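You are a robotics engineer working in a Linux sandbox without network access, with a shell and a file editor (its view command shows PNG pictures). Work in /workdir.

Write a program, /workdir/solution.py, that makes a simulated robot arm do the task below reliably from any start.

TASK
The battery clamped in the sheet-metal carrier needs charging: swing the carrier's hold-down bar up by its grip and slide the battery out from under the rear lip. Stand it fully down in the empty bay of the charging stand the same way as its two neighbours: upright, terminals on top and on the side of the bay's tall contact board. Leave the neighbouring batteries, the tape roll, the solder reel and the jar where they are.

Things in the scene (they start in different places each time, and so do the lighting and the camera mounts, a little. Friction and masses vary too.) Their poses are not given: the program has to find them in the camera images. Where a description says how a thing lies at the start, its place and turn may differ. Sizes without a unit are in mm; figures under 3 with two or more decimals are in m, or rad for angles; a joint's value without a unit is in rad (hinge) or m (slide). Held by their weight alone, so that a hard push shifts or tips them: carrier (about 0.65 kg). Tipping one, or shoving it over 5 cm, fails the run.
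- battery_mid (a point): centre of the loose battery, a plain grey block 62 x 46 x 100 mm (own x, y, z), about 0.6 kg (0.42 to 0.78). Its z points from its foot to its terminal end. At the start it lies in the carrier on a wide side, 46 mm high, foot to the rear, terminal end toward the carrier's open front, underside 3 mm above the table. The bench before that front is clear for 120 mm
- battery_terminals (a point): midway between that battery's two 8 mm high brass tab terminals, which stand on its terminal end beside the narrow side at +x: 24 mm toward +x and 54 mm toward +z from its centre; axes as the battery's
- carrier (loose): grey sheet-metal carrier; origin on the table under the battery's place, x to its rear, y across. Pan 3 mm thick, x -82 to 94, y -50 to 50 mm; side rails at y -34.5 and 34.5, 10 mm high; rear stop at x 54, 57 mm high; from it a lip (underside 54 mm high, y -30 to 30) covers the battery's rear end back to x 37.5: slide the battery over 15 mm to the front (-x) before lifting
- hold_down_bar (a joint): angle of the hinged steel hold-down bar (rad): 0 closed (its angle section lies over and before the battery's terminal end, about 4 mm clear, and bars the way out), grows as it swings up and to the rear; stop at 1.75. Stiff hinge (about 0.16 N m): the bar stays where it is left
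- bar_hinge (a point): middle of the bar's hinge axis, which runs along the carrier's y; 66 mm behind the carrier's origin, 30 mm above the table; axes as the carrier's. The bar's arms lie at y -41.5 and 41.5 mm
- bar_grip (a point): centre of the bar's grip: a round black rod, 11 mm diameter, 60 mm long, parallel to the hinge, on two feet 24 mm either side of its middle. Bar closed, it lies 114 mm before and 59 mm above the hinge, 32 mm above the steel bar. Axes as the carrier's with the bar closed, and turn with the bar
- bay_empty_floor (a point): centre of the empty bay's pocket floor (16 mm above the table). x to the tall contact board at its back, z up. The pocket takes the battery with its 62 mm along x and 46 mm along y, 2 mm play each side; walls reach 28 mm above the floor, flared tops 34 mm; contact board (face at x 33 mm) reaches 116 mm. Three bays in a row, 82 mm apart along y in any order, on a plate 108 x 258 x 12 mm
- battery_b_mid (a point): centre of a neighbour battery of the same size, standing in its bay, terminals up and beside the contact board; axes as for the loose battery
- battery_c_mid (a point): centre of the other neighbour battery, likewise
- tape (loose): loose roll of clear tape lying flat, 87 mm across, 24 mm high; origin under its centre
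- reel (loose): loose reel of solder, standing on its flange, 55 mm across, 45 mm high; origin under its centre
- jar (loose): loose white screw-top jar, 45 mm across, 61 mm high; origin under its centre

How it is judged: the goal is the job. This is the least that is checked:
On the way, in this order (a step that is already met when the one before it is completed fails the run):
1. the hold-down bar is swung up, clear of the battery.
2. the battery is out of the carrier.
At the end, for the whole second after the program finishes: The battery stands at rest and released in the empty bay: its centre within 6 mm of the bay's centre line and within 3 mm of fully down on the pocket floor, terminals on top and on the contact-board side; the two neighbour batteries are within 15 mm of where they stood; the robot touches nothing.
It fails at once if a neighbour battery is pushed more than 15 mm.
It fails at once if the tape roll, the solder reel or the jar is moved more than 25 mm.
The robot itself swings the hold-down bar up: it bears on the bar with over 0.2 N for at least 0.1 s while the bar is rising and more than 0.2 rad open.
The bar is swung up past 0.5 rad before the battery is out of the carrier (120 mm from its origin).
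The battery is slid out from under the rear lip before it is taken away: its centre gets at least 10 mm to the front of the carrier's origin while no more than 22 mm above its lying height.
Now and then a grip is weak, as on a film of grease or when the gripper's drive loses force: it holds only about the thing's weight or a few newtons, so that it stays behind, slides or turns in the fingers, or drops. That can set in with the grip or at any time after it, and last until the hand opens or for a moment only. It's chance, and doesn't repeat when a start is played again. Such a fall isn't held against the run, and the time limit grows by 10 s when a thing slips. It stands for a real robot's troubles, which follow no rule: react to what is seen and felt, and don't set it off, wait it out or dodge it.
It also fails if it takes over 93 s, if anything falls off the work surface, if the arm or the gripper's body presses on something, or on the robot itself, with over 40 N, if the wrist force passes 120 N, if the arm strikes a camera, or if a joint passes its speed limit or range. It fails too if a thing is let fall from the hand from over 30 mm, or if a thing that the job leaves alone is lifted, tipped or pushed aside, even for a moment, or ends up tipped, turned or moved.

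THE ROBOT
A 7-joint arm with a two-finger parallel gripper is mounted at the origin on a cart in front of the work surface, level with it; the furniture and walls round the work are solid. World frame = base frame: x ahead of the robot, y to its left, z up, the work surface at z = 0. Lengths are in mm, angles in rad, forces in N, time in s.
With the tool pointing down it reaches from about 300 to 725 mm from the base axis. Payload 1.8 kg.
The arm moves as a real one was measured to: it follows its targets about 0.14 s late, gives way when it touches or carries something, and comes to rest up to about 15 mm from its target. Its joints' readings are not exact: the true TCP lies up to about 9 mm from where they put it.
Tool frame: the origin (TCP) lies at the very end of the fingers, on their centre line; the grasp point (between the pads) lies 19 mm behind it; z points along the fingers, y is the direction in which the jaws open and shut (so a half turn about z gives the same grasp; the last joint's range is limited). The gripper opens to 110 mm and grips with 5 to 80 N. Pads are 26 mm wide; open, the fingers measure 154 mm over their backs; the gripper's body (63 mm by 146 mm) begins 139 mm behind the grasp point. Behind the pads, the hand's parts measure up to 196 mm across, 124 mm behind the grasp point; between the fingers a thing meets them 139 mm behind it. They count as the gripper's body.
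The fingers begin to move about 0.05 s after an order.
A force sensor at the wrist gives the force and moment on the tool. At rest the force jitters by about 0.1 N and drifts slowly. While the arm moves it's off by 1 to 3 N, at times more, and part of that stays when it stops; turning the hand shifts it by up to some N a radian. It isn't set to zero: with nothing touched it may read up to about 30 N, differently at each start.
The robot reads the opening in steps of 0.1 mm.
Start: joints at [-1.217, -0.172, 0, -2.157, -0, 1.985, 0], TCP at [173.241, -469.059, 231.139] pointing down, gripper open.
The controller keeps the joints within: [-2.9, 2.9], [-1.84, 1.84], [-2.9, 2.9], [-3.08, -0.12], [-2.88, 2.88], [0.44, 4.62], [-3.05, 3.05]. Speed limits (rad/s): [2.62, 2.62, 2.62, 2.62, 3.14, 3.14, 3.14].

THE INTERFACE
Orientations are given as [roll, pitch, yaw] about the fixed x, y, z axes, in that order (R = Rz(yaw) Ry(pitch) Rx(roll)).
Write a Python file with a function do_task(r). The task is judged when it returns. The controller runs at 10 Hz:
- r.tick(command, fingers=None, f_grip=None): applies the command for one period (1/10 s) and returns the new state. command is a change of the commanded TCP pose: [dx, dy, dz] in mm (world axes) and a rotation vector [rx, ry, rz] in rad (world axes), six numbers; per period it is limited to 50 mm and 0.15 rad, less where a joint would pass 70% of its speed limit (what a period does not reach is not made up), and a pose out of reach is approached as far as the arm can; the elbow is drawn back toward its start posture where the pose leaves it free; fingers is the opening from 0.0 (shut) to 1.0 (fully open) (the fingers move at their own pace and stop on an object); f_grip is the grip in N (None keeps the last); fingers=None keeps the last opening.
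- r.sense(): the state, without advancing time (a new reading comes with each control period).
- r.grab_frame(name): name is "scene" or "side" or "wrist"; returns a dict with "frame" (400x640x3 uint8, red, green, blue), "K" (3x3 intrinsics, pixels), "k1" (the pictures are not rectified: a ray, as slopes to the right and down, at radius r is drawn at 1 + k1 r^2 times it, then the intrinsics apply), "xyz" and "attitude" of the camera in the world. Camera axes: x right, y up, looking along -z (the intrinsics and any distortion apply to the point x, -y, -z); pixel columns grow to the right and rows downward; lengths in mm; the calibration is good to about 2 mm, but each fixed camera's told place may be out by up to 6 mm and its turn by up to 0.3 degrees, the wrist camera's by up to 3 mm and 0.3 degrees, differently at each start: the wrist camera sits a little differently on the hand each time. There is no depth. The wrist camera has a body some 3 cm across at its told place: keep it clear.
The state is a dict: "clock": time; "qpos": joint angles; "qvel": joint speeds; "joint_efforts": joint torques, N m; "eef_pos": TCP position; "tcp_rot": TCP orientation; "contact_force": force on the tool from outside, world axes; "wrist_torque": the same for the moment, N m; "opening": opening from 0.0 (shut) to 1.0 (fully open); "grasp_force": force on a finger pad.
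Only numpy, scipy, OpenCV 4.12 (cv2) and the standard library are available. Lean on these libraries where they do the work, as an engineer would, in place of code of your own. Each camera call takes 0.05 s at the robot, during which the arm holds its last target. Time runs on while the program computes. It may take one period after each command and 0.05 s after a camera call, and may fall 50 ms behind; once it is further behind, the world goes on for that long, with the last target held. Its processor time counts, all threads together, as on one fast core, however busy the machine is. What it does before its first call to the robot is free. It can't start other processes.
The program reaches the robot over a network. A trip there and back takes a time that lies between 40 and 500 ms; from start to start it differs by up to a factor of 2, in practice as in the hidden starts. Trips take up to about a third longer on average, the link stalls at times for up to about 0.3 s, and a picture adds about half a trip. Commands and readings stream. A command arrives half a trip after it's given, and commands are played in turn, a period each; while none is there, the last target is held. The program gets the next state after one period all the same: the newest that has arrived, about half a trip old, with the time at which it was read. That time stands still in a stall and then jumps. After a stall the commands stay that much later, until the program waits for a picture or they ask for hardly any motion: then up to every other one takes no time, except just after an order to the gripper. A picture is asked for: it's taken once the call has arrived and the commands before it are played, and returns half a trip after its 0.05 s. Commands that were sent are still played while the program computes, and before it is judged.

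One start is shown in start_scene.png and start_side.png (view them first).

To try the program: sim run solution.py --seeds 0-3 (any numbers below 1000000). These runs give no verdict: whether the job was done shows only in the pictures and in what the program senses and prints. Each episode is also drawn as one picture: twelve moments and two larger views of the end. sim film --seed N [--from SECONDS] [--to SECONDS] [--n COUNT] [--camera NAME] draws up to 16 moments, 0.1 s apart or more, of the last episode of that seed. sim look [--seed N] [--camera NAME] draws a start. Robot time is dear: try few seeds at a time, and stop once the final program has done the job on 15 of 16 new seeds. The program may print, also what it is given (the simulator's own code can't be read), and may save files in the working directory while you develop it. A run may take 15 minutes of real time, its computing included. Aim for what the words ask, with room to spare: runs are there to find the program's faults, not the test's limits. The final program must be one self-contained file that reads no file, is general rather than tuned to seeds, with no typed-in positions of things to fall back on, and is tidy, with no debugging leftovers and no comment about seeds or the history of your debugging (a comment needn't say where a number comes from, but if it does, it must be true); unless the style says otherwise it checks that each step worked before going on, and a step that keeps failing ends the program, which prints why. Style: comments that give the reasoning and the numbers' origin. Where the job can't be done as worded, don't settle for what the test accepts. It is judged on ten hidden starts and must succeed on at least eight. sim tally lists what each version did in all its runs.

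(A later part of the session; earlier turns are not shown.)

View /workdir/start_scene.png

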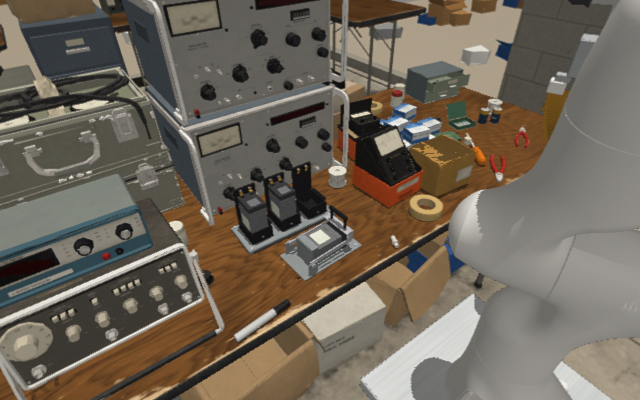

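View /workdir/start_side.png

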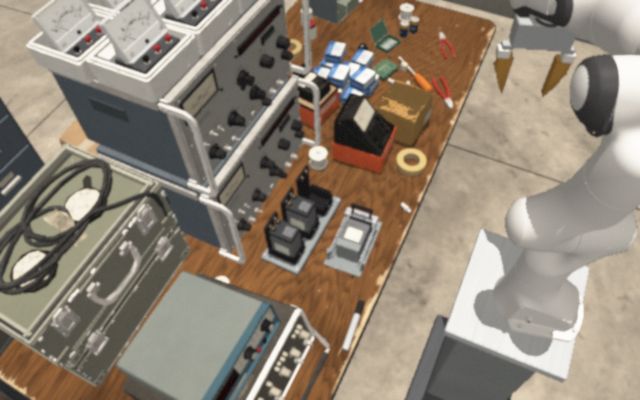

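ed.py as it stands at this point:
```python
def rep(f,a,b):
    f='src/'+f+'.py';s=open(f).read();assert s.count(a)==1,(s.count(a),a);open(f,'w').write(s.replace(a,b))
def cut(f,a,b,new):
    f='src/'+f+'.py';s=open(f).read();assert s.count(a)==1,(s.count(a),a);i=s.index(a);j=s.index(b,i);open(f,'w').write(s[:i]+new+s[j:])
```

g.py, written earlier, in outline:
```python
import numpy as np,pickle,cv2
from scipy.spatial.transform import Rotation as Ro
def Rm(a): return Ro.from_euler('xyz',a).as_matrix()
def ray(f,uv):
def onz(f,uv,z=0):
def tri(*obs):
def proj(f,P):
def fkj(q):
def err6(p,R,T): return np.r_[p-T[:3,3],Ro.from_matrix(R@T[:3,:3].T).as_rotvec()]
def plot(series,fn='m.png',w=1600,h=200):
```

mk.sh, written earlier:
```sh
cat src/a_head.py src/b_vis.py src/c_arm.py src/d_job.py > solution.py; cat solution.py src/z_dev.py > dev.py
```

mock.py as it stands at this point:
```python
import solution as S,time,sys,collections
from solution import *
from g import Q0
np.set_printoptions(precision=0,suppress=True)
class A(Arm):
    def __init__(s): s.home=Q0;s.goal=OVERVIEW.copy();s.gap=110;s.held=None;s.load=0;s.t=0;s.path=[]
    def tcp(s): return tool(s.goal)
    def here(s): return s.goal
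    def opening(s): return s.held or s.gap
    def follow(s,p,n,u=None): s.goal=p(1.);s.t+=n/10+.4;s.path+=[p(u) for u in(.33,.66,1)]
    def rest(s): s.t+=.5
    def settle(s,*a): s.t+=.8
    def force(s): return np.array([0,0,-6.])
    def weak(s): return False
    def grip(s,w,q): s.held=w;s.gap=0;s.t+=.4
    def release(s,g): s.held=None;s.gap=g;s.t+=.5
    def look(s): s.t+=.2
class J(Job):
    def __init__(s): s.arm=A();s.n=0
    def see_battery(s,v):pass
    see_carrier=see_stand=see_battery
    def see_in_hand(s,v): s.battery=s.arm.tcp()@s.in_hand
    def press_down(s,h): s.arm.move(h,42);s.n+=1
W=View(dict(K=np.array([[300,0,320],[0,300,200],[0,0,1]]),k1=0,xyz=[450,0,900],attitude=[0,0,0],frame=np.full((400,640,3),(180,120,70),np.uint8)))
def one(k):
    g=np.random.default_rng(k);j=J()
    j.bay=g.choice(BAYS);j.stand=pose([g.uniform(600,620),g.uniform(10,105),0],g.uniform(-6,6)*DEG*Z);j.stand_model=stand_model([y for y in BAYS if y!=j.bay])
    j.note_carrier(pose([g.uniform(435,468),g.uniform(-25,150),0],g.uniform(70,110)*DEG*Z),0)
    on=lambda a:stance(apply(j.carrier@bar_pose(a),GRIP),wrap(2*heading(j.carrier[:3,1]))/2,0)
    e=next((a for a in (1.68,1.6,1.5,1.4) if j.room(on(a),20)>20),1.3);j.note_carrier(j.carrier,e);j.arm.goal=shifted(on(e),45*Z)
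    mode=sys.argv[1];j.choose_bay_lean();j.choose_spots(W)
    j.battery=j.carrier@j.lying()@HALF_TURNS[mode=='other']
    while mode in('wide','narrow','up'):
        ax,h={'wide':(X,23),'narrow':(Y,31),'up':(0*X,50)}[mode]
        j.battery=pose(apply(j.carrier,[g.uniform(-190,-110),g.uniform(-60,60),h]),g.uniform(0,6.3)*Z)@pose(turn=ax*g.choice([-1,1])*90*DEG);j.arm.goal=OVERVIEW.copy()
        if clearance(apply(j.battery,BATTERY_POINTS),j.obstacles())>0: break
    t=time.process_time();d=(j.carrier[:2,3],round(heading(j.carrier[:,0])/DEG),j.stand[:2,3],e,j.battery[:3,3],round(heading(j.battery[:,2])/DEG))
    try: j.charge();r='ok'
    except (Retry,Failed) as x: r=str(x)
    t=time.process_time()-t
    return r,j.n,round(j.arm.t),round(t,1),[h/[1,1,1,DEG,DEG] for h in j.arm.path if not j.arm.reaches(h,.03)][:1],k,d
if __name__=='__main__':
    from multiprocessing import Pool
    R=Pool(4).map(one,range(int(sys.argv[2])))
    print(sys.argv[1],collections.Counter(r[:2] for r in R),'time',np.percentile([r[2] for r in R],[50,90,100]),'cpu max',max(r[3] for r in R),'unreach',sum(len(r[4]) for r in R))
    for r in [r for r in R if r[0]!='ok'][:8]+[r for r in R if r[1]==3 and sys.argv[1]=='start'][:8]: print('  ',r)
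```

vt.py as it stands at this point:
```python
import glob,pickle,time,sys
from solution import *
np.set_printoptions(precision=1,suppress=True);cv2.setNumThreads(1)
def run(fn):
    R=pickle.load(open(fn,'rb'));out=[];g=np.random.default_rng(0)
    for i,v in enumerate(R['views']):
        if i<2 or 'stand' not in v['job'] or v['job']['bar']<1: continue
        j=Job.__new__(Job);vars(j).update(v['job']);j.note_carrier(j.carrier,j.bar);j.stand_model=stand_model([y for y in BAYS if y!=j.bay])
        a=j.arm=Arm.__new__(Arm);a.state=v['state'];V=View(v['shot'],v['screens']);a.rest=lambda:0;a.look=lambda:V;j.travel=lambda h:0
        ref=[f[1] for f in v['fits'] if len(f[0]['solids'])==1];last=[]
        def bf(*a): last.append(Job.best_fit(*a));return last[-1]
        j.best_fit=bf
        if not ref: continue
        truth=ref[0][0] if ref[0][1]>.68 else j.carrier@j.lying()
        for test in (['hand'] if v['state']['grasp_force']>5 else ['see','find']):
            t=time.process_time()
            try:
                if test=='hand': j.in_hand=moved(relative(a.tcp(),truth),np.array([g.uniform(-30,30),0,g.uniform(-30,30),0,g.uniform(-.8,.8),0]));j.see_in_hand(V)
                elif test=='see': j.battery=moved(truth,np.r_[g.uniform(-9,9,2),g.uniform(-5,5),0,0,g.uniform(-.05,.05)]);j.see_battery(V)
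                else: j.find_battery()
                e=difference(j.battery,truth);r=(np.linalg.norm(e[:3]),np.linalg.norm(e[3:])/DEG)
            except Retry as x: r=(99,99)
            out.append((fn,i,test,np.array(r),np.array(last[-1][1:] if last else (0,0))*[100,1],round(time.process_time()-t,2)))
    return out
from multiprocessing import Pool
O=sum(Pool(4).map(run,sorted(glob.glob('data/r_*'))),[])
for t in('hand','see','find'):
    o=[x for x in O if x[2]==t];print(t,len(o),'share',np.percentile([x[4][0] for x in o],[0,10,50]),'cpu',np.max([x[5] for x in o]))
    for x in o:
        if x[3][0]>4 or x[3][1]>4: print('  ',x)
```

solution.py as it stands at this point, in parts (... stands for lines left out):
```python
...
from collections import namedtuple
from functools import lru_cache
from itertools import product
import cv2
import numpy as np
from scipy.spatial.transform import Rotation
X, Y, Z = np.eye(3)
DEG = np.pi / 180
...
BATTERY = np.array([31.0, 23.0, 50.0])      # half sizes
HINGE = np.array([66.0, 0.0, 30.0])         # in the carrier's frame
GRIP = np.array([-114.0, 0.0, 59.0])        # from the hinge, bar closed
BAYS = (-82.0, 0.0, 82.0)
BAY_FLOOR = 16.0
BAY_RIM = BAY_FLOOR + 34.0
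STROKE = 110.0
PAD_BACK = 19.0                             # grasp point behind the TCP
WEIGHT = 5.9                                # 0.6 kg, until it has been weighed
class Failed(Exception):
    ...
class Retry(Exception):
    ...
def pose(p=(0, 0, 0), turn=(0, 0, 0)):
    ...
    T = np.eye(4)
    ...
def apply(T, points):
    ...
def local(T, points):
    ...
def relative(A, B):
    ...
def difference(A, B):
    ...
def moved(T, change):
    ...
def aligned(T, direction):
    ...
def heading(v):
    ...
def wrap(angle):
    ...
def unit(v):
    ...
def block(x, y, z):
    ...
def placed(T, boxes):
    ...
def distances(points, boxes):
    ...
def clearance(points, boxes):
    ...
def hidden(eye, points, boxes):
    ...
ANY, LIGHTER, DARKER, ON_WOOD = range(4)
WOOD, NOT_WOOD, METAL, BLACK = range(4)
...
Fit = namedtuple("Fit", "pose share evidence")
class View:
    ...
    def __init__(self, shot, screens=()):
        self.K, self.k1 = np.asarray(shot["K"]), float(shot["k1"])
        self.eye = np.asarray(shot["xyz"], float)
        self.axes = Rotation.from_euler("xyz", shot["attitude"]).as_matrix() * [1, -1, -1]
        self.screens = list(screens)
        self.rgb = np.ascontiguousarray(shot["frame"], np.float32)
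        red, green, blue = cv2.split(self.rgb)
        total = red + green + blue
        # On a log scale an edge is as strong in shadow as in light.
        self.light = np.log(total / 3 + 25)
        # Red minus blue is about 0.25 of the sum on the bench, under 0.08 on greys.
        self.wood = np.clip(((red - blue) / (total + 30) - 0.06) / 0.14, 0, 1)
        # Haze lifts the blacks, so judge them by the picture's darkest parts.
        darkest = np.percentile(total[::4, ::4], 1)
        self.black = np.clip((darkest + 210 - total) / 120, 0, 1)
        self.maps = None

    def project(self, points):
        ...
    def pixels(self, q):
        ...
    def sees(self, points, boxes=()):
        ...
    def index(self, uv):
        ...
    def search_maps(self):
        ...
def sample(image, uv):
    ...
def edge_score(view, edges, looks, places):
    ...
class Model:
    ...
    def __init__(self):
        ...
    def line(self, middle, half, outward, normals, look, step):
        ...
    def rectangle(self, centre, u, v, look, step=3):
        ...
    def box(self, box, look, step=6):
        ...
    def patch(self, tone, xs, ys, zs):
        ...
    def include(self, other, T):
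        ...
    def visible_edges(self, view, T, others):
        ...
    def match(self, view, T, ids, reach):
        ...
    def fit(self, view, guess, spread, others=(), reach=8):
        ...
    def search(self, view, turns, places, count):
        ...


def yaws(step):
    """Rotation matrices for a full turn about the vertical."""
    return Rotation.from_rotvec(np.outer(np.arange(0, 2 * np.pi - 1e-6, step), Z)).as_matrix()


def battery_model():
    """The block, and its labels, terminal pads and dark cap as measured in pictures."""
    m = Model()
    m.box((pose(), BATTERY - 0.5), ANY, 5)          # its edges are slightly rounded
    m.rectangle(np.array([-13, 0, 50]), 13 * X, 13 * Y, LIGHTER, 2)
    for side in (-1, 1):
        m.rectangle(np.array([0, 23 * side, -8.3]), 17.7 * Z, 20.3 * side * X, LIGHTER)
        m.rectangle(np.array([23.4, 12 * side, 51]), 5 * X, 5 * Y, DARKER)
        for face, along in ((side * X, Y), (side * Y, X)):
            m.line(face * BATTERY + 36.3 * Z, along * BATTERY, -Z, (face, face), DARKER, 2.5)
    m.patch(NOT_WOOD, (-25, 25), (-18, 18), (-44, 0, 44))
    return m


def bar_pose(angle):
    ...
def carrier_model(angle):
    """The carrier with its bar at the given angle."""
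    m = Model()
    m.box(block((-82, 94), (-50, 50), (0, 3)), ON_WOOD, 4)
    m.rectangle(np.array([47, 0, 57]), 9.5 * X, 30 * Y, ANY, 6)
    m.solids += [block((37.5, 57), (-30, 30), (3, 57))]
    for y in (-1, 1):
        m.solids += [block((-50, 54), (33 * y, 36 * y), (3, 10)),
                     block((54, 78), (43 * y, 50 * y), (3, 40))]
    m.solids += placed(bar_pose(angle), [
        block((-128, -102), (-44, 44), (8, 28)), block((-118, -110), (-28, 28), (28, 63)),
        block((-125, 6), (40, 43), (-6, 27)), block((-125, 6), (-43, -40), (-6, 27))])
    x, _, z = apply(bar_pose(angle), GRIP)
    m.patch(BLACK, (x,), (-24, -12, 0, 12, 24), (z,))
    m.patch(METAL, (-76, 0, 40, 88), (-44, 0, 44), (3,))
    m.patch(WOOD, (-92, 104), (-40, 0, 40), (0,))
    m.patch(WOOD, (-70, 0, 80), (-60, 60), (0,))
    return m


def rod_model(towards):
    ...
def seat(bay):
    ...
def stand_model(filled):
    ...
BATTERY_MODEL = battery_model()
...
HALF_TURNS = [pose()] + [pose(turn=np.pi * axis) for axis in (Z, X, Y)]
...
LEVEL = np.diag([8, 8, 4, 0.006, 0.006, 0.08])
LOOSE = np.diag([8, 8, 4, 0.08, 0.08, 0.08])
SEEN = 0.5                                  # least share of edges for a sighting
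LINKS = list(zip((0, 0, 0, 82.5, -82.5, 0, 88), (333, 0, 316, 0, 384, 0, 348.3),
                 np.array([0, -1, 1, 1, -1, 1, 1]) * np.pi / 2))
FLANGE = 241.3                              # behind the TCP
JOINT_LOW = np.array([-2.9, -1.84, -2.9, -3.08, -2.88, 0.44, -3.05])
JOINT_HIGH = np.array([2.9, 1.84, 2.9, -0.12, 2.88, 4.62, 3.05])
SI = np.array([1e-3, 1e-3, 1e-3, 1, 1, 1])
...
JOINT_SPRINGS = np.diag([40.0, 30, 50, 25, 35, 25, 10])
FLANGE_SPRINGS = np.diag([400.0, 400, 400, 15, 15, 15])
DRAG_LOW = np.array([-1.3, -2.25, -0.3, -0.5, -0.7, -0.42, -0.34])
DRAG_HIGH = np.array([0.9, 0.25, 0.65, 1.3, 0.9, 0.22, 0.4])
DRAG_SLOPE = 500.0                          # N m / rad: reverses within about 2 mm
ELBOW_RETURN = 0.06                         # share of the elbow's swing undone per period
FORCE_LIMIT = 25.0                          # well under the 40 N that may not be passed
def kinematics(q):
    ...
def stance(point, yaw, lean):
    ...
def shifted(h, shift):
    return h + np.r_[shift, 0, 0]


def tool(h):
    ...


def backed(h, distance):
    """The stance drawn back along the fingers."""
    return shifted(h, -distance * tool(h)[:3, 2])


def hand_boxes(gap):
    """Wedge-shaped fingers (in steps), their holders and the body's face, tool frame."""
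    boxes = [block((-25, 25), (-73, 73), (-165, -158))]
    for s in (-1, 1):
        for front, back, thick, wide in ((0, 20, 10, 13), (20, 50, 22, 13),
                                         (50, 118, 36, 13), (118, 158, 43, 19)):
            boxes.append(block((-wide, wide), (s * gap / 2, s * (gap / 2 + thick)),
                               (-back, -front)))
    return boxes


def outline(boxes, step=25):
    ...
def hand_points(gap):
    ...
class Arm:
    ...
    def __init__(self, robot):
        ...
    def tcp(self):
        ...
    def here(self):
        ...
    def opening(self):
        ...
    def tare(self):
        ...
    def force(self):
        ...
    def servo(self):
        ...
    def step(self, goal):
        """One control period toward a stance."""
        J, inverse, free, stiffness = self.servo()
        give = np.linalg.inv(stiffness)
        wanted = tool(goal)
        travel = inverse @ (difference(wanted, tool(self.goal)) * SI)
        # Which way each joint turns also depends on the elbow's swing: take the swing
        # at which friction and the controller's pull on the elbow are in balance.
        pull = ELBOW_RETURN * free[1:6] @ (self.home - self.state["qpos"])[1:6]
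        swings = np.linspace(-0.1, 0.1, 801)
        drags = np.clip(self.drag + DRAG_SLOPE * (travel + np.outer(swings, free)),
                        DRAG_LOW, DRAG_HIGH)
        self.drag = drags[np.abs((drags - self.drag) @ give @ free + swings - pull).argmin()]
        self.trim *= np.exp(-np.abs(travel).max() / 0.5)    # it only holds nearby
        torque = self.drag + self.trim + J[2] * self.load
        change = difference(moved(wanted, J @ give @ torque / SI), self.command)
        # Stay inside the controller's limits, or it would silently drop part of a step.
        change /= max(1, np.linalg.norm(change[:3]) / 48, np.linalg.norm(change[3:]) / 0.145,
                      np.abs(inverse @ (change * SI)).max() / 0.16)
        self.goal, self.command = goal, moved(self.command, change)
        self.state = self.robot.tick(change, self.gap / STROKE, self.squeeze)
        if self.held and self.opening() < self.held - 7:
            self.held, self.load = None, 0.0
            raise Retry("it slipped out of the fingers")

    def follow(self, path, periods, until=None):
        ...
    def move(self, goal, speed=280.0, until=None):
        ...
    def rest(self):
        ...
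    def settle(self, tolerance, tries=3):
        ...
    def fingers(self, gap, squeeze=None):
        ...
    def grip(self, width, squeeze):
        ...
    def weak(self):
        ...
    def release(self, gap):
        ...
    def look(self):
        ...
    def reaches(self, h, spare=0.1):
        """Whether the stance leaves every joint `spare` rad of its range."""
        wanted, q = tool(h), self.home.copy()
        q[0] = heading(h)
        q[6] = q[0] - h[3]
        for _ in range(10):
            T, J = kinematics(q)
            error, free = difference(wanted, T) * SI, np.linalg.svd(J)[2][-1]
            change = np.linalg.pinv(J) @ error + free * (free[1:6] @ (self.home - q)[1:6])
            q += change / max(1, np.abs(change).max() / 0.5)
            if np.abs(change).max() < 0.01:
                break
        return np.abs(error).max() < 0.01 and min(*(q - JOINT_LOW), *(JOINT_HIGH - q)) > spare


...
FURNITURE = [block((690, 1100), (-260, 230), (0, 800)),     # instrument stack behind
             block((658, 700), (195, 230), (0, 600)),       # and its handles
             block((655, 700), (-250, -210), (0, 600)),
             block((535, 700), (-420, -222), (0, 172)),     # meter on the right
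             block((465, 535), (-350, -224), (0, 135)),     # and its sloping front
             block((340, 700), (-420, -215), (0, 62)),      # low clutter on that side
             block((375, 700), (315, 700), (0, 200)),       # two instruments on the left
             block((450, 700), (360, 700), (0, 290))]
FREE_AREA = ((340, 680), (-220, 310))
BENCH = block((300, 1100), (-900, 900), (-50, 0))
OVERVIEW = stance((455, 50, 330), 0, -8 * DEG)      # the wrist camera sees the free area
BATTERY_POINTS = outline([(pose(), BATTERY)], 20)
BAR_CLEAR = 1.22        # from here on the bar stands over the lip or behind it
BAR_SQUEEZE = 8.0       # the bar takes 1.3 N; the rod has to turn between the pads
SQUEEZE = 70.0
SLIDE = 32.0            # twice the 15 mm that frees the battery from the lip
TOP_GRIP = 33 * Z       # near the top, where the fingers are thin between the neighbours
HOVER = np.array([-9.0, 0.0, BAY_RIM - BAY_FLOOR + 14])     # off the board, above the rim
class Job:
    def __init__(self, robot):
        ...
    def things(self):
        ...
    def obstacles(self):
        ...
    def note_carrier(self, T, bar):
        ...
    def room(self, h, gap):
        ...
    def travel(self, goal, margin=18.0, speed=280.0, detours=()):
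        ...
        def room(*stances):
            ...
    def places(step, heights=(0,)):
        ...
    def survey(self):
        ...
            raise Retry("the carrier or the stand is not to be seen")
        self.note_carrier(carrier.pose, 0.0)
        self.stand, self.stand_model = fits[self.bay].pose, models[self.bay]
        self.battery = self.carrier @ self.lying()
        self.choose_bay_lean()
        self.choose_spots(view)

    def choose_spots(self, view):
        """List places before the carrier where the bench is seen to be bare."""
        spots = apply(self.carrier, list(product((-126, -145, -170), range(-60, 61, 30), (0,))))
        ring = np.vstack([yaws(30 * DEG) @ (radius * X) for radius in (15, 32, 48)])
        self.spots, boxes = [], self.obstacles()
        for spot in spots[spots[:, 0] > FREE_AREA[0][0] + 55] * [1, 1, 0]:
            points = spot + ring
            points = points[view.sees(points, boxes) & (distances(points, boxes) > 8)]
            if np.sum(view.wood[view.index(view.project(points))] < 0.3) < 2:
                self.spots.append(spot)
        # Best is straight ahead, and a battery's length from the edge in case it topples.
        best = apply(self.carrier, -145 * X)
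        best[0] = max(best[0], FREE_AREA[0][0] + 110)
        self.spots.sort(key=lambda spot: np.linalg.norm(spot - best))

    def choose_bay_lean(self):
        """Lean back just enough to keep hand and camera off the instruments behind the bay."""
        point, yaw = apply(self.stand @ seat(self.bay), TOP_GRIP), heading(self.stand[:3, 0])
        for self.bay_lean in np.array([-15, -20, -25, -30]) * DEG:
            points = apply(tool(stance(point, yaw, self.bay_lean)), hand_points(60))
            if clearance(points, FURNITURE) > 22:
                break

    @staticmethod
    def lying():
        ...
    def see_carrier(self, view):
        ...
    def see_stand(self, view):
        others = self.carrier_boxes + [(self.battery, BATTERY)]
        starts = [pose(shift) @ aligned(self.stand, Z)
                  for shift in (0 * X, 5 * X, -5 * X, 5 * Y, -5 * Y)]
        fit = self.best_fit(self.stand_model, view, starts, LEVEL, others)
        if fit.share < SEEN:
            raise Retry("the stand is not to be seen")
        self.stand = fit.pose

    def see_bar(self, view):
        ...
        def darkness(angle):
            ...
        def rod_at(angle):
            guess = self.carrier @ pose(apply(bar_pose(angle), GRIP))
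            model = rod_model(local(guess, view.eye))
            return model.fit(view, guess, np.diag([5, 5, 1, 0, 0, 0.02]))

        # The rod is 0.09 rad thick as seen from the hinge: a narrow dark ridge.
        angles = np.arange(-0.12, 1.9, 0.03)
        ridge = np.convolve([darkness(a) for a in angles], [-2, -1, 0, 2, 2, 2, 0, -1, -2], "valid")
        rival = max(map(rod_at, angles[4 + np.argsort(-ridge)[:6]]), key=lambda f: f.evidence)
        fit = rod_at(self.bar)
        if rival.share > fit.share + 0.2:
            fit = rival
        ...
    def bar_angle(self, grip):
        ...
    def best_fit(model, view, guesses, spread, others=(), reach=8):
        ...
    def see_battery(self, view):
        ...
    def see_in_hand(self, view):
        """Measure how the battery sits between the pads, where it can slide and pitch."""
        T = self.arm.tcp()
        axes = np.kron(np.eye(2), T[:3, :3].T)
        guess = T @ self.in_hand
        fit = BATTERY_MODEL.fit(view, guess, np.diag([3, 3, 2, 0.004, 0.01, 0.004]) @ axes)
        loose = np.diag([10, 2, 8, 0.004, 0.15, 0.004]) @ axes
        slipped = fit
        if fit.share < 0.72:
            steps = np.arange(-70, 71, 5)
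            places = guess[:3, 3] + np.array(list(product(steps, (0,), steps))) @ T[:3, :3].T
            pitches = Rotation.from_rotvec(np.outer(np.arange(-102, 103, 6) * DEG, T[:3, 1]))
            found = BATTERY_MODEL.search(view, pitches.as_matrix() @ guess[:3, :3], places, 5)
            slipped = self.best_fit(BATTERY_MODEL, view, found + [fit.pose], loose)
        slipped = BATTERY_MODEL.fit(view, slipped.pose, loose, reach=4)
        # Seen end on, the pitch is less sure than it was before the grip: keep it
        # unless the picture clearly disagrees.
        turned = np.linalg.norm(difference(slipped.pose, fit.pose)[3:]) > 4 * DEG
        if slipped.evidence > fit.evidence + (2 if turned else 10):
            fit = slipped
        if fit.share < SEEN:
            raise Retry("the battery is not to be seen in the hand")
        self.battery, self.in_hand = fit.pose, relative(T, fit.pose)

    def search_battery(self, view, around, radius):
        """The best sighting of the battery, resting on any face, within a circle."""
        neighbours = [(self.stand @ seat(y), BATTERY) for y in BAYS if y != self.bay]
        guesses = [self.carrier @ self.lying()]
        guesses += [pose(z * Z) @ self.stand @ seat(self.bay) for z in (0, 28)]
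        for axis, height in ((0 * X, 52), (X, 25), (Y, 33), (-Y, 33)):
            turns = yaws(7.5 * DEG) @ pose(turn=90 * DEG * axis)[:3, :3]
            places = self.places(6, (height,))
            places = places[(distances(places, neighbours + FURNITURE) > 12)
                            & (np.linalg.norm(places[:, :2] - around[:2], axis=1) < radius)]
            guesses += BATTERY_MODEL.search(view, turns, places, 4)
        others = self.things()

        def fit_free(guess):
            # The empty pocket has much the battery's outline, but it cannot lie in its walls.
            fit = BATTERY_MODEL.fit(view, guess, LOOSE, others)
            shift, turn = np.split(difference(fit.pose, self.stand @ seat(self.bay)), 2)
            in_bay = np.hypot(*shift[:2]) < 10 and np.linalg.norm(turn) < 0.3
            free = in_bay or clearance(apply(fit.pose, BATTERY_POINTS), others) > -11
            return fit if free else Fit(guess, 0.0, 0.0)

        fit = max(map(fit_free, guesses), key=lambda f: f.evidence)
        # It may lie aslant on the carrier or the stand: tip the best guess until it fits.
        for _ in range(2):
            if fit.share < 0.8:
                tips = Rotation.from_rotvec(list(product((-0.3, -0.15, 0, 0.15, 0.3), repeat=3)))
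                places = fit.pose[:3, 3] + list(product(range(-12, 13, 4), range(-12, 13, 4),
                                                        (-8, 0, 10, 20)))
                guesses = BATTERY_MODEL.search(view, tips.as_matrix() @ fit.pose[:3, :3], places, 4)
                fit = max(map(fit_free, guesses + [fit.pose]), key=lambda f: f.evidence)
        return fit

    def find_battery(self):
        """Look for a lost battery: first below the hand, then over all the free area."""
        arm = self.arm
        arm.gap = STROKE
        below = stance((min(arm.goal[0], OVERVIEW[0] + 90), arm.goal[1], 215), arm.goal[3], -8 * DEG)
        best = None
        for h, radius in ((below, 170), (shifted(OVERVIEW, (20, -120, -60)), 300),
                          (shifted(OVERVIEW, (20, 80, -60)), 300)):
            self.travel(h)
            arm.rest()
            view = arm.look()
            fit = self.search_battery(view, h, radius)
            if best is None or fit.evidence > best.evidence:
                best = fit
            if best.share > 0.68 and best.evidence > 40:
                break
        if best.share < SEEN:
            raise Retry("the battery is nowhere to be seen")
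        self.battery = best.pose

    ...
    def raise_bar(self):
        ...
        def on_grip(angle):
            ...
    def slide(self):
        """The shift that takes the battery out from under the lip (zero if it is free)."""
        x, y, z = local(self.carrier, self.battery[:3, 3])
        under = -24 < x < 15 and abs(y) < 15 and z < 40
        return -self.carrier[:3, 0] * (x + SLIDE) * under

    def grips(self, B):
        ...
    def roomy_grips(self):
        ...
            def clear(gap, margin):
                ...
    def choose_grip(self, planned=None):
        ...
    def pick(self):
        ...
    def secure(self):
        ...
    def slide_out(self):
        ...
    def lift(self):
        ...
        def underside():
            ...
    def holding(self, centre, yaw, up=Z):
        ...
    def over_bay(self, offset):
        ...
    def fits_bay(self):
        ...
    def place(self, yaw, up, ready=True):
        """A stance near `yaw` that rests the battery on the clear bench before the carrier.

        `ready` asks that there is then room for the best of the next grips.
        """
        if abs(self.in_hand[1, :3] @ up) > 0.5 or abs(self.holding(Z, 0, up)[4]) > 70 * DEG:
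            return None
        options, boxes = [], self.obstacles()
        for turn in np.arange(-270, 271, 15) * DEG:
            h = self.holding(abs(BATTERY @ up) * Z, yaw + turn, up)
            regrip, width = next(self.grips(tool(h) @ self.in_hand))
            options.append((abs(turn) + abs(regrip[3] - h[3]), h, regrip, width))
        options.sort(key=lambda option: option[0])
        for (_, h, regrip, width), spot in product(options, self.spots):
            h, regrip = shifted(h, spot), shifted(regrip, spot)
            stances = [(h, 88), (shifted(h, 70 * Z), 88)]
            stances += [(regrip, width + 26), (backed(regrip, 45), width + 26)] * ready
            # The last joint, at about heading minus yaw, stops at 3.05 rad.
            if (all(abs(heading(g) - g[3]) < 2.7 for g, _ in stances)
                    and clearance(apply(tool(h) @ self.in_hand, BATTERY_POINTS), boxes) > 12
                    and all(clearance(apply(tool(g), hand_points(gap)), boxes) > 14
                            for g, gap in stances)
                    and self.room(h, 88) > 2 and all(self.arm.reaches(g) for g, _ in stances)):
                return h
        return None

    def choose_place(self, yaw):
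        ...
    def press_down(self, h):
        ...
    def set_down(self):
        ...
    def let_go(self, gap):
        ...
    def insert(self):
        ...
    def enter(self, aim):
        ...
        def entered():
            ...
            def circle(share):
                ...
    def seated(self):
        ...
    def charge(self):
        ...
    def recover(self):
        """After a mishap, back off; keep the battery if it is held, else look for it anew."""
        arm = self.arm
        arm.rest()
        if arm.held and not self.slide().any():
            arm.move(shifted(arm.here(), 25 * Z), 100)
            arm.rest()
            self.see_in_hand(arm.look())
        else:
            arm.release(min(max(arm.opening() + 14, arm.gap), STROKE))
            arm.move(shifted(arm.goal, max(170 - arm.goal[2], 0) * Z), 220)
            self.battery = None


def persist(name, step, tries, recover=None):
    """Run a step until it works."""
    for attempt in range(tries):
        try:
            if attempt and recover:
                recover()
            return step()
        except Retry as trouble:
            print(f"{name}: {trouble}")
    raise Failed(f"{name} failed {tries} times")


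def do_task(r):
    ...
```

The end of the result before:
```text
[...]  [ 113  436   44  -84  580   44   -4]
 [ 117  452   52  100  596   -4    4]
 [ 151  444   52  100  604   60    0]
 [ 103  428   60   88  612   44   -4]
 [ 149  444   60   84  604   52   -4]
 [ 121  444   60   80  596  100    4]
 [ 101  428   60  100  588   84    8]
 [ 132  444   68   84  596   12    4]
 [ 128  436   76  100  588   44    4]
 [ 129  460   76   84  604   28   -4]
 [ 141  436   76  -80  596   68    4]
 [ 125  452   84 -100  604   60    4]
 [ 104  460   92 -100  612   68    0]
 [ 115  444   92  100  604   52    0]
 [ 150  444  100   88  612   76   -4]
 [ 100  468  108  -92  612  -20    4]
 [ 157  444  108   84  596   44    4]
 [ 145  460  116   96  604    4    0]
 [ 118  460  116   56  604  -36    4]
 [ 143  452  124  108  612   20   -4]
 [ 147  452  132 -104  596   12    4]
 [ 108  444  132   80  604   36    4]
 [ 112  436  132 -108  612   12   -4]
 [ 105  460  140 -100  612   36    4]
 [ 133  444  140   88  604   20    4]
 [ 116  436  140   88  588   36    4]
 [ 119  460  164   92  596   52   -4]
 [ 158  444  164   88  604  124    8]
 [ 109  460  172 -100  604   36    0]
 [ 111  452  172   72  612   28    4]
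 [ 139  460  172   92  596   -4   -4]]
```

```bash
cd /workdir; python3 - <<'E'
from ed import *
cut('d_job','    def choose_spots','    def choose_bay_lean','''    def choose_spots(self, view):
        """List places to stand the battery where the bench is seen to be bare, best first."""
        ring = np.vstack([yaws(step * DEG) @ (radius * X)
                          for radius, step in ((12, 60), (30, 30), (48, 15))])
        boxes, spots = self.obstacles(), self.places(12)
        edge = spots[:, 0] - FREE_AREA[0][0]
        # Near the carrier's front, and a battery's length from the edge in case it topples.
        cost = (np.linalg.norm(spots - apply(self.carrier, -145 * X), axis=1)
                + 1.2 * np.maximum(110 - edge, 0))
        usable = (edge > 55) & (distances(spots, boxes) > 42) & (distances(spots, FURNITURE) > 60)
        self.spots = []
        for spot in spots[usable][cost[usable].argsort()]:
            if all(np.linalg.norm(spot - other) > 30 for other in self.spots):
                points = spot + ring
                points = points[view.sees(points, self.things()) & (distances(points, boxes) > 8)]
                bare = view.wood[view.index(view.project(points))] > 0.3
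                if bare.sum() > len(ring) / 2 and (~bare).sum() < 2:
                    self.spots.append(spot)

''')
cut('d_job','        options, boxes = [], self.obstacles()','            stances = [(h, 88)','''        options, boxes = [], self.obstacles()
        for turn in np.arange(-270, 271, 15) * DEG:
            h = self.holding(abs(BATTERY @ up) * Z, yaw + turn, up)
            regrip, width = next(self.grips(tool(h) @ self.in_hand))
            turning = abs(turn) + abs(regrip[3] - h[3])
            # A radian of turning counts as much as 50 mm further from the best spot.
            options += [(turning + np.linalg.norm(spot - self.spots[0]) / 50,
                         h, regrip, width, spot) for spot in self.spots]
        for _, h, regrip, width, spot in sorted(options, key=lambda option: option[0]):
            h, regrip = shifted(h, spot), shifted(regrip, spot)
''')
rep('d_job','rests the battery on the clear bench before the carrier.','rests the battery on the bench, its axis `up` upward.')
rep('c_arm','return h + np.r_[shift, 0, 0]','return h + (*shift, 0, 0)')
rep('c_arm','.max() / 0.16)','.max() / 0.15)')
rep('d_job','loose = np.diag([10, 2, 8, 0.004, 0.15, 0.004])','loose = np.diag([10, 3, 8, 0.03, 0.15, 0.02])')
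rep('d_job','''        under = -24 < x < 15 and abs(y) < 15 and z < 40
''','''        lengthwise = abs(self.battery[:3, 2] @ self.carrier[:3, 0]) > 0.9
        under = lengthwise and -24 < x < 15 and abs(y) < 15 and z < 40
''')
rep('b_vis','''        self.maps = None
''','''        # Brass is yellower than the bench: green lies nearer to red than to blue.
        self.brass = (self.wood > 0.6) & (green - blue > 0.58 * (red - blue))
        self.maps = None
''')
rep('b_vis','''def battery_model():''','''class BatteryModel(Model):
    """A shadow can pass for the dark cap, so the brass tabs count as evidence too."""

    def fit(self, view, guess, spread, others=(), reach=8):
        fit = super().fit(view, guess, spread, others, reach)
        tabs = apply(fit.pose, [(24, -12, 56), (24, 12, 56)])
        tabs = tabs[view.sees(tabs, placed(fit.pose, self.solids) + list(others))]
        votes = [10 if view.brass[row - 2:row + 3, column - 2:column + 3].any() else -5
                 for row, column in zip(*view.index(view.project(tabs)))]
        return fit._replace(evidence=fit.evidence + sum(votes))


def battery_model():''')
rep('b_vis','''    m = Model()
    m.box((pose(), BATTERY''','''    m = BatteryModel()
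    m.box((pose(), BATTERY''')
rep('d_job','best.evidence > 40','best.evidence > 35')
rep('d_job','''            free = in_bay or clearance(apply(fit.pose, BATTERY_POINTS), others) > -11''','''            body = apply(fit.pose, np.vstack([BATTERY_POINTS, np.diag(BATTERY), -np.diag(BATTERY)]))
            free = in_bay or clearance(body, others) > -9''')
cut('d_job','''        if arm.held and not self.slide().any():
            arm.move(shifted(arm.here(), 25''','def persist','''        if arm.held and not self.slide().any():
            arm.move(shifted(arm.here(), 15 * Z), 100)
            arm.rest()
            try:
                self.see_in_hand(arm.look())
                return
            except Retry:
                # Held, but not clear how: lower it until something bears its weight.
                arm.move(np.r_[arm.goal[:2], 30, arm.goal[3:]], 40, lambda: arm.force()[2] > -1)
                arm.rest()
        arm.release(min(max(arm.opening() + 20, arm.gap), STROKE))
        arm.move(shifted(arm.goal, max(170 - arm.goal[2], 0) * Z), 220)
        self.battery = None


''')
E
sh mk.sh; sed -i 's/g.uniform(600,620),g.uniform(10,105),0\],g.uniform(-6,6)/g.uniform(595,620),g.uniform(-35,125),0],g.uniform(-7,7)/; s/g.uniform(435,468),g.uniform(-25,150)/g.uniform(432,470),g.uniform(-70,178)/' mock.py; sed -i 's/a.rest=lambda:0;/a.rest=lambda:0;a.goal=np.zeros(5);a.goal=a.here();/; s/else: j.find_battery()/else: last.append(j.search_battery(V,a.goal,220));j.battery=last[-1].pose/' vt.py; export OMP_NUM_THREADS=1; python3 mock.py start 300;  python3 mock.py wide 60 | head -1; python3 vt.py
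```

```text
start Counter({('ok', 2): 296, ('ok', 3): 3, ('the hand cannot get at the battery', 0): 1}) time [33. 37. 53.] cpu max 3.0 unreach 29
   ('the hand cannot get at the battery', 0, 0, 3.0, [], 25, (array([432., -22.]), 110, array([595.,  -0.]), 1.68, array([432., -22.,  26.]), -70))
   ('ok', 3, 52, 1.6, [], 43, (array([454., -14.]), 100, array([596., -32.]), 1.68, array([454., -14.,  26.]), -80))
   ('ok', 3, 52, 1.6, [], 51, (array([462., -16.]), 102, array([603.,   6.]), 1.68, array([462., -16.,  26.]), -78))
   ('ok', 3, 53, 1.5, [], 264, (array([452., -36.]), 94, array([607.,  20.]), 1.68, array([452., -36.,  26.]), -86))
wide Counter({('ok', 2): 28, ('ok', 3): 16, ('the hand cannot get at the battery', 0): 16}) time [31. 41. 47.] cpu max 1.5 unreach 5
hand 113 share [ 0.  77.1 87.4] cpu 0.37
   ('data/r_1065.pkl', 8, 'hand', array([7.3, 7.4]), array([95.2, 77.4]), 0.22)
   ('data/r_1804.pkl', 8, 'hand', array([7.3, 7.4]), array([79.6, 83. ]), 0.22)
   ('data/r_19640.pkl', 5, 'hand', array([99, 99]), array([0., 0.]), 0.35)
   ('data/r_19640.pkl', 6, 'hand', array([99, 99]), array([0., 0.]), 0.35)
   ('data/r_19640.pkl', 7, 'hand', array([99, 99]), array([0., 0.]), 0.35)
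   ('data/r_19640.pkl', 8, 'hand', array([99, 99]), array([0., 0.]), 0.34)
   ('data/r_19640.pkl', 9, 'hand', array([99, 99]), array([0., 0.]), 0.36)
   ('data/r_19640.pkl', 10, 'hand', array([99, 99]), array([0., 0.]), 0.35)
   ('data/r_21708.pkl', 3, 'hand', array([31.9,  1. ]), array([ 86.4, 127.8]), 0.32)
   ('data/r_21708.pkl', 4, 'hand', array([44.3,  1.1]), array([ 84.5, 123.1]), 0.33)
   ('data/r_21708.pkl', 8, 'hand', array([5.8, 5.8]), array([94.6, 81.2]), 0.23)
   ('data/r_23669.pkl', 11, 'hand', array([7.5, 7.5]), array([81.7, 86.3]), 0.27)
   ('data/r_23772.pkl', 3, 'hand', array([30.5,  1.2]), array([72. , 94.5]), 0.37)
   ('data/r_23772.pkl', 4, 'hand', array([44.3,  0.5]), array([ 76.3, 104.6]), 0.34)
   ('data/r_23772.pkl', 8, 'hand', array([10.5, 10.9]), array([77. , 84.1]), 0.24)
   ('data/r_25553.pkl', 8, 'hand', array([8. , 8.1]), array([78.8, 81.7]), 0.22)
   ('data/r_54352.pkl', 11, 'hand', array([7.6, 7. ]), array([78.2, 80.8]), 0.24)
see 85 share [28.4 78.6 90.6] cpu 0.23
   ('data/r_10187.pkl', 5, 'see', array([  1.7, 179.9]), array([ 91.5, 104.4]), 0.15)
   ('data/r_23669.pkl', 3, 'see', array([  0.2, 179.4]), array([93.9, 93.8]), 0.18)
   ('data/r_26482.pkl', 5, 'see', array([  2. , 179.9]), array([78.3, 71.4]), 0.12)
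   ('data/r_51064.pkl', 2, 'see', array([4.9, 0.7]), array([85.7, 38. ]), 0.2)
   ('data/r_59841.pkl', 8, 'see', array([  1. , 179.4]), array([81.2, 45.4]), 0.17)
   ('data/r_59841.pkl', 9, 'see', array([  5.3, 174. ]), array([66.6, 51.1]), 0.17)
   ('data/r_59841.pkl', 11, 'see', array([ 4. , 12.8]), array([76.3, 58.9]), 0.19)
   ('data/r_59841.pkl', 12, 'see', array([  0.6, 179.2]), array([71.5, 33.7]), 0.15)
   ('data/r_59841.pkl', 14, 'see', array([99, 99]), array([49.1,  9.7]), 0.18)
   ('data/r_59841.pkl', 15, 'see', array([  2.7, 178.9]), array([ 85. , 101.8]), 0.16)
   ('data/r_59841.pkl', 16, 'see', array([  1. , 177.8]), array([89.7, 73.2]), 0.15)
   ('data/r_59841.pkl', 20, 'see', array([99, 99]), array([ 28.4, -14.4]), 0.14)
find 85 share [57.2 70.6 90.5] cpu 2.16
   ('data/r_10187.pkl', 6, 'find', array([  0.5, 180. ]), array([65.4, 51.1]), 1.87)
   ('data/r_10254.pkl', 2, 'find', array([  8.3, 177.4]), array([63.3, 35.7]), 2.07)
   ('data/r_21708.pkl', 2, 'find', array([ 11.1, 178.5]), array([57.2, 25.5]), 2.07)
   ('data/r_23669.pkl', 2, 'find', array([ 19.2, 178.3]), array([69.2, 28.3]), 2.12)
   ('data/r_23669.pkl', 3, 'find', array([  4.9, 179.6]), array([ 95.7, 104.1]), 1.18)
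   ('data/r_23669.pkl', 4, 'find', array([ 39.3, 160.1]), array([72.7, 28.8]), 2.04)
   ('data/r_26482.pkl', 5, 'find', array([ 12.7, 179.8]), array([77.3, 56.1]), 1.8)
   ('data/r_26482.pkl', 6, 'find', array([ 16.7, 175.9]), array([66.6, 43.6]), 2.16)
   ('data/r_26482.pkl', 9, 'find', array([  5. , 179.3]), array([61.7, 35.7]), 1.35)
   ('data/r_59841.pkl', 2, 'find', array([ 13.1, 174.5]), array([67.5, 45.2]), 2.01)
   ('data/r_59841.pkl', 8, 'find', array([ 18.2, 179.8]), array([85.4, 73.1]), 1.84)
   ('data/r_59841.pkl', 10, 'find', array([  3.7, 179.5]), array([89.7, 73.2]), 1.01)
   ('data/r_59841.pkl', 11, 'find', array([  9.7, 179.4]), array([83.4, 46.4]), 1.34)
   ('data/r_59841.pkl', 12, 'find', array([  5. , 179.4]), array([80.4, 63.2]), 1.01)
   ('data/r_59841.pkl', 14, 'find', array([ 14.3, 166.4]), array([58.9, 26.9]), 1.82)
   ('data/r_59841.pkl', 15, 'find', array([  0., 180.]), array([82.1, 95.8]), 1.31)
   ('data/r_59841.pkl', 16, 'find', array([  1.4, 177.4]), array([80.4, 63.2]), 0.91)
   ('data/r_59841.pkl', 20, 'find', array([175.7, 147.9]), array([83.4, 46.4]), 1.08)
   ('data/r_6670.pkl', 2, 'find', array([ 11.7, 157.4]), array([69.1, 35. ]), 1.65)
```

```bash
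cd /workdir; python3 - <<'E'
from ed import *
rep('d_job','''        # It may lie aslant''','''        fit = max((fit_free(fit.pose @ turn) for turn in HALF_TURNS), key=lambda f: f.evidence)
        # It may lie aslant''')
cut('d_job','''        fit = BATTERY_MODEL.fit(view, guess, np.diag([3, 3, 2''','''        if fit.share < SEEN:''','''        firm = np.diag([3, 3, 2, 0.004, 0.01, 0.004]) @ axes
        fit = BATTERY_MODEL.fit(view, guess, firm)
        if fit.share < 0.72:
            def sightings(pitches, step, count):
                steps = np.arange(-70, 71, step)
                places = guess[:3, 3] + np.array(list(product(steps, (0,), steps))) @ T[:3, :3].T
                turns = Rotation.from_rotvec(np.outer(pitches, T[:3, 1] * DEG)).as_matrix()
                return BATTERY_MODEL.search(view, turns @ guess[:3, :3], places, count)

            loose = np.diag([10, 3, 8, 0.03, 0.15, 0.02]) @ axes
            fit = self.best_fit(BATTERY_MODEL, view, sightings([0], 3, 3) + [guess], firm)
            guesses = sightings(np.arange(-102, 103, 6), 5, 5) + [fit.pose]
            pitched = self.best_fit(BATTERY_MODEL, view, guesses, loose)
            pitched = BATTERY_MODEL.fit(view, pitched.pose, loose, reach=4)
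            # Seen end on, the pitch is less sure than it was before the grip: keep it
            # unless the picture clearly disagrees.
            if pitched.share > fit.share + 0.1 and pitched.evidence > fit.evidence:
                fit = pitched
''')
E
sh mk.sh; export OMP_NUM_THREADS=1; sed -e 's/j.in_hand=moved(relative.*;j.see_in_hand/j.see_in_hand/' -e "s/\['see','find'\]/[]/; s/for t in('hand','see','find')/for t in ['hand']/; s/>4 or x\[3\]\[1\]>4/>2 or x[3][1]>1.5/" vt.py > vt2.py; python3 vt2.py; sed -i "s/\[r for r in R if r\[1\]==3 and sys.argv\[1\]=='start'\]\[:8\]/[r for r in R if r[4]][:14]/" mock.py; python3 mock.py start 150
```

```text
hand 113 share [0. 0. 0.] cpu 0.47
   ('data/r_19640.pkl', 5, 'hand', array([150. ,  72.3]), array([ 82.9, 113. ]), 0.34)
   ('data/r_19640.pkl', 6, 'hand', array([158.8,  74.3]), array([ 83.7, 115.3]), 0.32)
   ('data/r_19640.pkl', 7, 'hand', array([170.6,  74.4]), array([ 85.7, 119.7]), 0.33)
   ('data/r_19640.pkl', 8, 'hand', array([185.6,  74.5]), array([ 86.9, 122.7]), 0.32)
   ('data/r_19640.pkl', 9, 'hand', array([203.2,  74.6]), array([ 84.1, 116.1]), 0.31)
   ('data/r_19640.pkl', 10, 'hand', array([222.2,  74.4]), array([ 82.7, 113.6]), 0.32)
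   ('data/r_21708.pkl', 3, 'hand', array([32. ,  0.4]), array([0, 0]), 0.01)
   ('data/r_21708.pkl', 4, 'hand', array([43.7,  0.2]), array([0, 0]), 0.01)
   ('data/r_23772.pkl', 3, 'hand', array([30.8,  0.4]), array([ 75.4, 102.4]), 0.47)
   ('data/r_23772.pkl', 4, 'hand', array([44.2,  0.3]), array([0, 0]), 0.01)
   ('data/r_29659.pkl', 7, 'hand', array([1.4, 1.6]), array([0, 0]), 0.01)
   ('data/r_54352.pkl', 3, 'hand', array([1.9, 2.6]), array([ 85.2, 125.9]), 0.41)
   ('data/r_54352.pkl', 4, 'hand', array([1.4, 2.6]), array([ 82.2, 115. ]), 0.38)
   ('data/r_59841.pkl', 23, 'hand', array([3.6, 1.9]), array([0, 0]), 0.01)
start Counter({('ok', 2): 147, ('ok', 3): 2, ('the hand cannot get at the battery', 0): 1}) time [33. 37. 52.] cpu max 3.0 unreach 13
   ('the hand cannot get at the battery', 0, 0, 3.0, [], 25, (array([432., -22.]), 110, array([595.,  -0.]), 1.68, array([432., -22.,  26.]), -70))
   ('ok', 2, 32, 0.1, [array([452.,   3.,  87., -41., -48.])], 48, (array([457., 144.]), 94, array([610.,  47.]), 1.3, array([457., 144.,  26.]), -86))
   ('ok', 2, 38, 0.3, [array([450., 156., 190., 161.,  60.])], 49, (array([457., -67.]), 101, array([610.,  28.]), 1.68, array([457., -67.,  26.]), -79))
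   ('ok', 2, 37, 0.4, [array([414., 191.,  71., 162.,  48.])], 57, (array([447., -31.]), 87, array([607., 100.]), 1.68, array([447., -31.,  26.]), -93))
   ('ok', 2, 38, 0.4, [array([438., 156.,  78., 157.,  54.])], 58, (array([464., -35.]), 82, array([617.,   4.]), 1.68, array([464., -35.,  26.]), -98))
   ('ok', 2, 33, 0.2, [array([418., -91., 115., -56., -66.])], 60, (array([465.,  67.]), 109, array([596., -26.]), 1.68, array([465.,  67.,  26.]), -71))
   ('ok', 2, 32, 0.1, [array([452.,  -8.,  87., -43., -48.])], 69, (array([450., 133.]), 92, array([608., 103.]), 1.4, array([450., 133.,  26.]), -88))
   ('ok', 2, 34, 0.2, [array([452.,  -9., 145., -42., -66.])], 86, (array([446., 127.]), 108, array([599.,  63.]), 1.5, array([446., 127.,  26.]), -72))
   ('ok', 2, 39, 0.5, [array([413., 203., 145., 167.,  54.])], 87, (array([448., -23.]), 92, array([615.,  -7.]), 1.68, array([448., -23.,  26.]), -88))
   ('ok', 2, 39, 0.4, [array([401., 203., 115., 165.,  54.])], 105, (array([447., -19.]), 105, array([620., -20.]), 1.68, array([447., -19.,  26.]), -75))
   ('ok', 2, 37, 0.4, [array([414., 167., 135., 162.,  54.])], 107, (array([451., -51.]), 87, array([607.,  45.]), 1.68, array([451., -51.,  26.]), -93))
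   ('ok', 2, 37, 0.3, [array([450., 179., 115., 162.,  54.])], 111, (array([461., -43.]), 102, array([599.,  46.]), 1.68, array([461., -43.,  26.]), -78))
   ('ok', 2, 39, 0.4, [array([497., 179.,  78., 163.,  54.])], 126, (array([437., -45.]), 103, array([619., -24.]), 1.68, array([437., -45.,  26.]), -77))
   ('ok', 2, 33, 0.1, [array([440.,  15.,  87., -41., -48.])], 142, (array([461., 155.]), 79, array([598.,  69.]), 1.3, array([461., 155.,  26.]), -101))
```

```bash
cd /workdir; cat > ik.py <<'E'
from solution import *
from g import Q0
np.set_printoptions(precision=2)
def ik(h,n=10):
    wanted,q=tool(h),Q0.copy();q[0]=heading(h);q[6]=q[0]-h[3]
    for k in range(n):
        T,J=kinematics(q);error,free=difference(wanted,T)*SI,np.linalg.svd(J)[2][-1]
        change=np.linalg.pinv(J)@error+free*(free[1:6]@(Q0-q)[1:6]);q+=change/max(1,abs(change).max()/.5)
        if abs(change).max()<.01:break
    return k,abs(error).max().round(3),q,np.linalg.svd(J)[1][-1].round(3)
for h in ([452,3,87,-41,-48],[452,3,57,-41,-48],[438,156,78,157,54],[438,156,56,157,54],[438,156,126,157,54],[418,-91,115,-56,-66],[449,-32,57,-70,-48],[467,-12,57,-62,-48],[467,-12,147,-62,-48],[408,-134,56,97,47],[423,-61,57,-127,-48],[452,115,41,-100,42],[362,-154,155,-172,-15],[612,190,100,0,-30]):
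    print(h,*ik(np.array(h)*[1,1,1,DEG,DEG]))
E
python3 ik.py
```

```text
[452, 3, 87, -41, -48] 9 0.001 [-0.96 -0.78  1.41 -2.94 -0.65  3.12  1.89] 0.088
[452, 3, 57, -41, -48] 8 0.0 [-1.09 -0.86  1.62 -2.94 -0.47  3.23  1.85] 0.105
[438, 156, 78, 157, 54] 9 0.041 [ 0.55 -0.05  0.2  -2.78 -1.66  2.32 -0.51] 0.144
[438, 156, 56, 157, 54] 8 0.0 [-0.89 -0.45  1.66 -2.75 -1.55  2.71 -0.4 ] 0.069
[438, 156, 126, 157, 54] 9 0.0 [ 0.64 -0.22  0.11 -2.81 -1.53  2.33 -0.7 ] 0.144
[418, -91, 115, -56, -66] 9 0.041 [ 0.03 -0.11  0.41 -2.88 -1.54  2.08  2.75] 0.101
[449, -32, 57, -70, -48] 9 0.0 [ 0.44  0.11 -0.06 -2.57 -1.16  2.2   2.55] 0.209
[467, -12, 57, -62, -48] 9 0.0 [ 0.44  0.1  -0.05 -2.58 -1.26  2.26  2.54] 0.2
[467, -12, 147, -62, -48] 8 0.0 [ 0.32 -0.15  0.1  -2.61 -1.09  2.17  2.28] 0.197
[408, -134, 56, 97, 47] 9 0.0 [ 0.17  0.05 -0.02 -2.64 -1.17  2.22 -0.58] 0.193
[423, -61, 57, -127, -48] 5 0.0 [ 0.37  0.46 -0.16 -2.   -0.45  1.76  2.67] 0.188
[452, 115, 41, -100, 42] 8 0.0 [-0.18  0.13  0.06 -2.54  1.14  2.32  0.67] 0.203
[362, -154, 155, -172, -15] 3 0.0 [-0.35 -0.17  0.03 -2.39 -0.12  1.98  2.74] 0.213
[612, 190, 100, 0, -30] 7 0.0 [ 0.49  0.18 -0.22 -2.36 -0.77  3.    1.02] 0.09
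```

```bash
cd /workdir; python3 - <<'E'
from ed import *
cut('c_arm','''        for _ in range(10):
            T, J = kinematics(q)''','            q += change','''        weights = np.array([1, 1, 0.2, 1, 1, 1, 1])     # the controller keeps the elbow up
        for _ in range(14):
            T, J = kinematics(q)
            error = difference(wanted, T) * SI
            change = weights * (np.linalg.pinv(J * weights) @ error)
''')
rep('d_job','''            # The last joint, at about heading minus yaw, stops at 3.05 rad.
            if (all(abs(heading(g) - g[3]) < 2.7 for g, _ in stances)
''','''            if (all(comfortable(g) for g, _ in stances)
''')
rep('c_arm','def hand_boxes','''def comfortable(h):
    """Quick test that a stance neither winds up the last joint nor folds the arm.

    That joint stands at about heading minus yaw and stops at 3.05 rad; a wrist that
    leans far toward the base makes the elbow swing out sideways.
    """
    twist = heading(h) - h[3]
    return abs(twist) < 2.7 and np.sin(h[4]) * np.cos(twist) > -0.5


def hand_boxes''')
E
sh mk.sh; export OMP_NUM_THREADS=1; sed -i 's/>20),1.3)/>20),1.35)/' mock.py; python3 mock.py start 300; python3 mock.py other 100 | head -1; sim run dev.py --seeds 20,107,135,142,111,158 | grep -v printed
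```

```text
start Counter({('ok', 2): 270, ('ok', 3): 26, ('the hand cannot get at the battery', 0): 4}) time [34. 38. 54.] cpu max 2.8 unreach 6
   ('the hand cannot get at the battery', 0, 0, 2.5, [], 25, (array([432., -22.]), 110, array([595.,  -0.]), 1.68, array([432., -22.,  26.]), -70))
   ('the hand cannot get at the battery', 0, 0, 2.1, [], 135, (array([440., -24.]), 106, array([602., 109.]), 1.68, array([440., -24.,  26.]), -74))
   ('the hand cannot get at the battery', 0, 0, 2.0, [], 246, (array([461., -17.]), 104, array([603.,  90.]), 1.68, array([461., -17.,  26.]), -76))
   ('the hand cannot get at the battery', 0, 0, 2.8, [], 270, (array([437., -27.]), 100, array([616.,  42.]), 1.68, array([437., -27.,  26.]), -80))
   ('ok', 3, 53, 1.3, [array([425.,  85., 236.,  11., -36.])], 43, (array([454., -14.]), 100, array([596., -32.]), 1.68, array([454., -14.,  26.]), -80))
   ('ok', 3, 54, 1.4, [array([436.,  92., 216.,  13., -36.])], 51, (array([462., -16.]), 102, array([603.,   6.]), 1.68, array([462., -16.,  26.]), -78))
   ('ok', 3, 51, 1.0, [array([477., -85., 225., 109.,  -8.])], 64, (array([465., -49.]), 109, array([608., -24.]), 1.68, array([465., -49.,  26.]), -71))
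   ('ok', 2, 34, 0.1, [array([417., -96.,  83.,  48., -66.])], 136, (array([464.,  56.]), 108, array([597., -16.]), 1.68, array([464.,  56.,  26.]), -72))
   ('ok', 3, 53, 1.2, [array([408., 132., 157., -42., -36.])], 144, (array([443., -52.]), 108, array([596.,  13.]), 1.68, array([443., -52.,  26.]), -72))
   ('ok', 2, 35, 0.2, [array([393., -96.,  71.,  50., -66.])], 159, (array([470.,  25.]), 110, array([609.,  23.]), 1.68, array([470.,  25.,  26.]), -70))
other Counter({('ok', 2): 84, ('ok', 3): 15, ('the hand cannot get at the battery', 0): 1}) time [32. 47. 52.] cpu max 2.5 unreach 14
seed 20: ran (67.98 s, 2.27 s of it while the program computed)
  peaks (forces smoothed over 0.04 s; joint_speed as a share of its limit): {'wrist_N': 8.45, 'joint_speed': 0.66}
    The grip does not hold: gripping again.
    Done: the battery stands in the bay.
    tag 51064    69.37] bay [1.58 0.72 0.84] weak [] []
seed 107: ran (71.45 s, 2.2 s of it while the program computed)
  peaks (forces smoothed over 0.04 s; joint_speed as a share of its limit): {'wrist_N': 19.36, 'joint_speed': 0.55}
    The grip does not hold: gripping again.
    Done: the battery stands in the bay.
    tag 4218 67.84] bay [ 1.16  0.5  -2.17] weak [18.6] [18.9]
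seed 135: ran (71.33 s, 3.14 s of it while the program computed)
  peaks (forces smoothed over 0.04 s; joint_speed as a share of its limit): {'wrist_N': 14.61, 'joint_speed': 0.63}
    Done: the battery stands in the bay.
    tag 59239 69.77] bay [ 1.41  0.59 -0.8 ] weak [] []
seed 142: ran (67.15 s, 6.1 s of it while the program computed)
  peaks (forces smoothed over 0.04 s; joint_speed as a share of its limit): {'wrist_N': 8.53, 'joint_speed': 0.53}
    moving the battery: the fingers closed to 88 mm, not 62
    moving the battery: the hand cannot get at the battery
    Done: the battery stands in the bay.
    tag 24770 68.78] bay [ 2.27  0.72 -1.12] weak [] []
seed 111: ran (45.83 s, 1.18 s of it while the program computed)
  peaks (forces smoothed over 0.04 s; joint_speed as a share of its limit): {'wrist_N': 7.9, 'joint_speed': 0.5}
    Done: the battery stands in the bay.
    tag 28300 67.35] bay [ 1.39  1.75 -3.11] weak [] []
seed 158: ran (45.78 s, 1.21 s of it while the program computed)
  peaks (forces smoothed over 0.04 s; joint_speed as a share of its limit): {'wrist_N': 10.07, 'joint_speed': 0.55}
    Done: the battery stands in the bay.
    tag 40234    66.89] bay [0.74 1.14 0.05] weak [] []
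seed 20 drawn, picture: /workdir/pics/film_38_20.png
seed 107 drawn, picture: /workdir/pics/film_38_107.png
seed 111 drawn, picture: /workdir/pics/film_38_111.png
seed 135 drawn, picture: /workdir/pics/film_38_135.png
seed 142 drawn, picture: /workdir/pics/film_38_142.png
seed 158 drawn, picture: /workdir/pics/film_38_158.png
6 run
```

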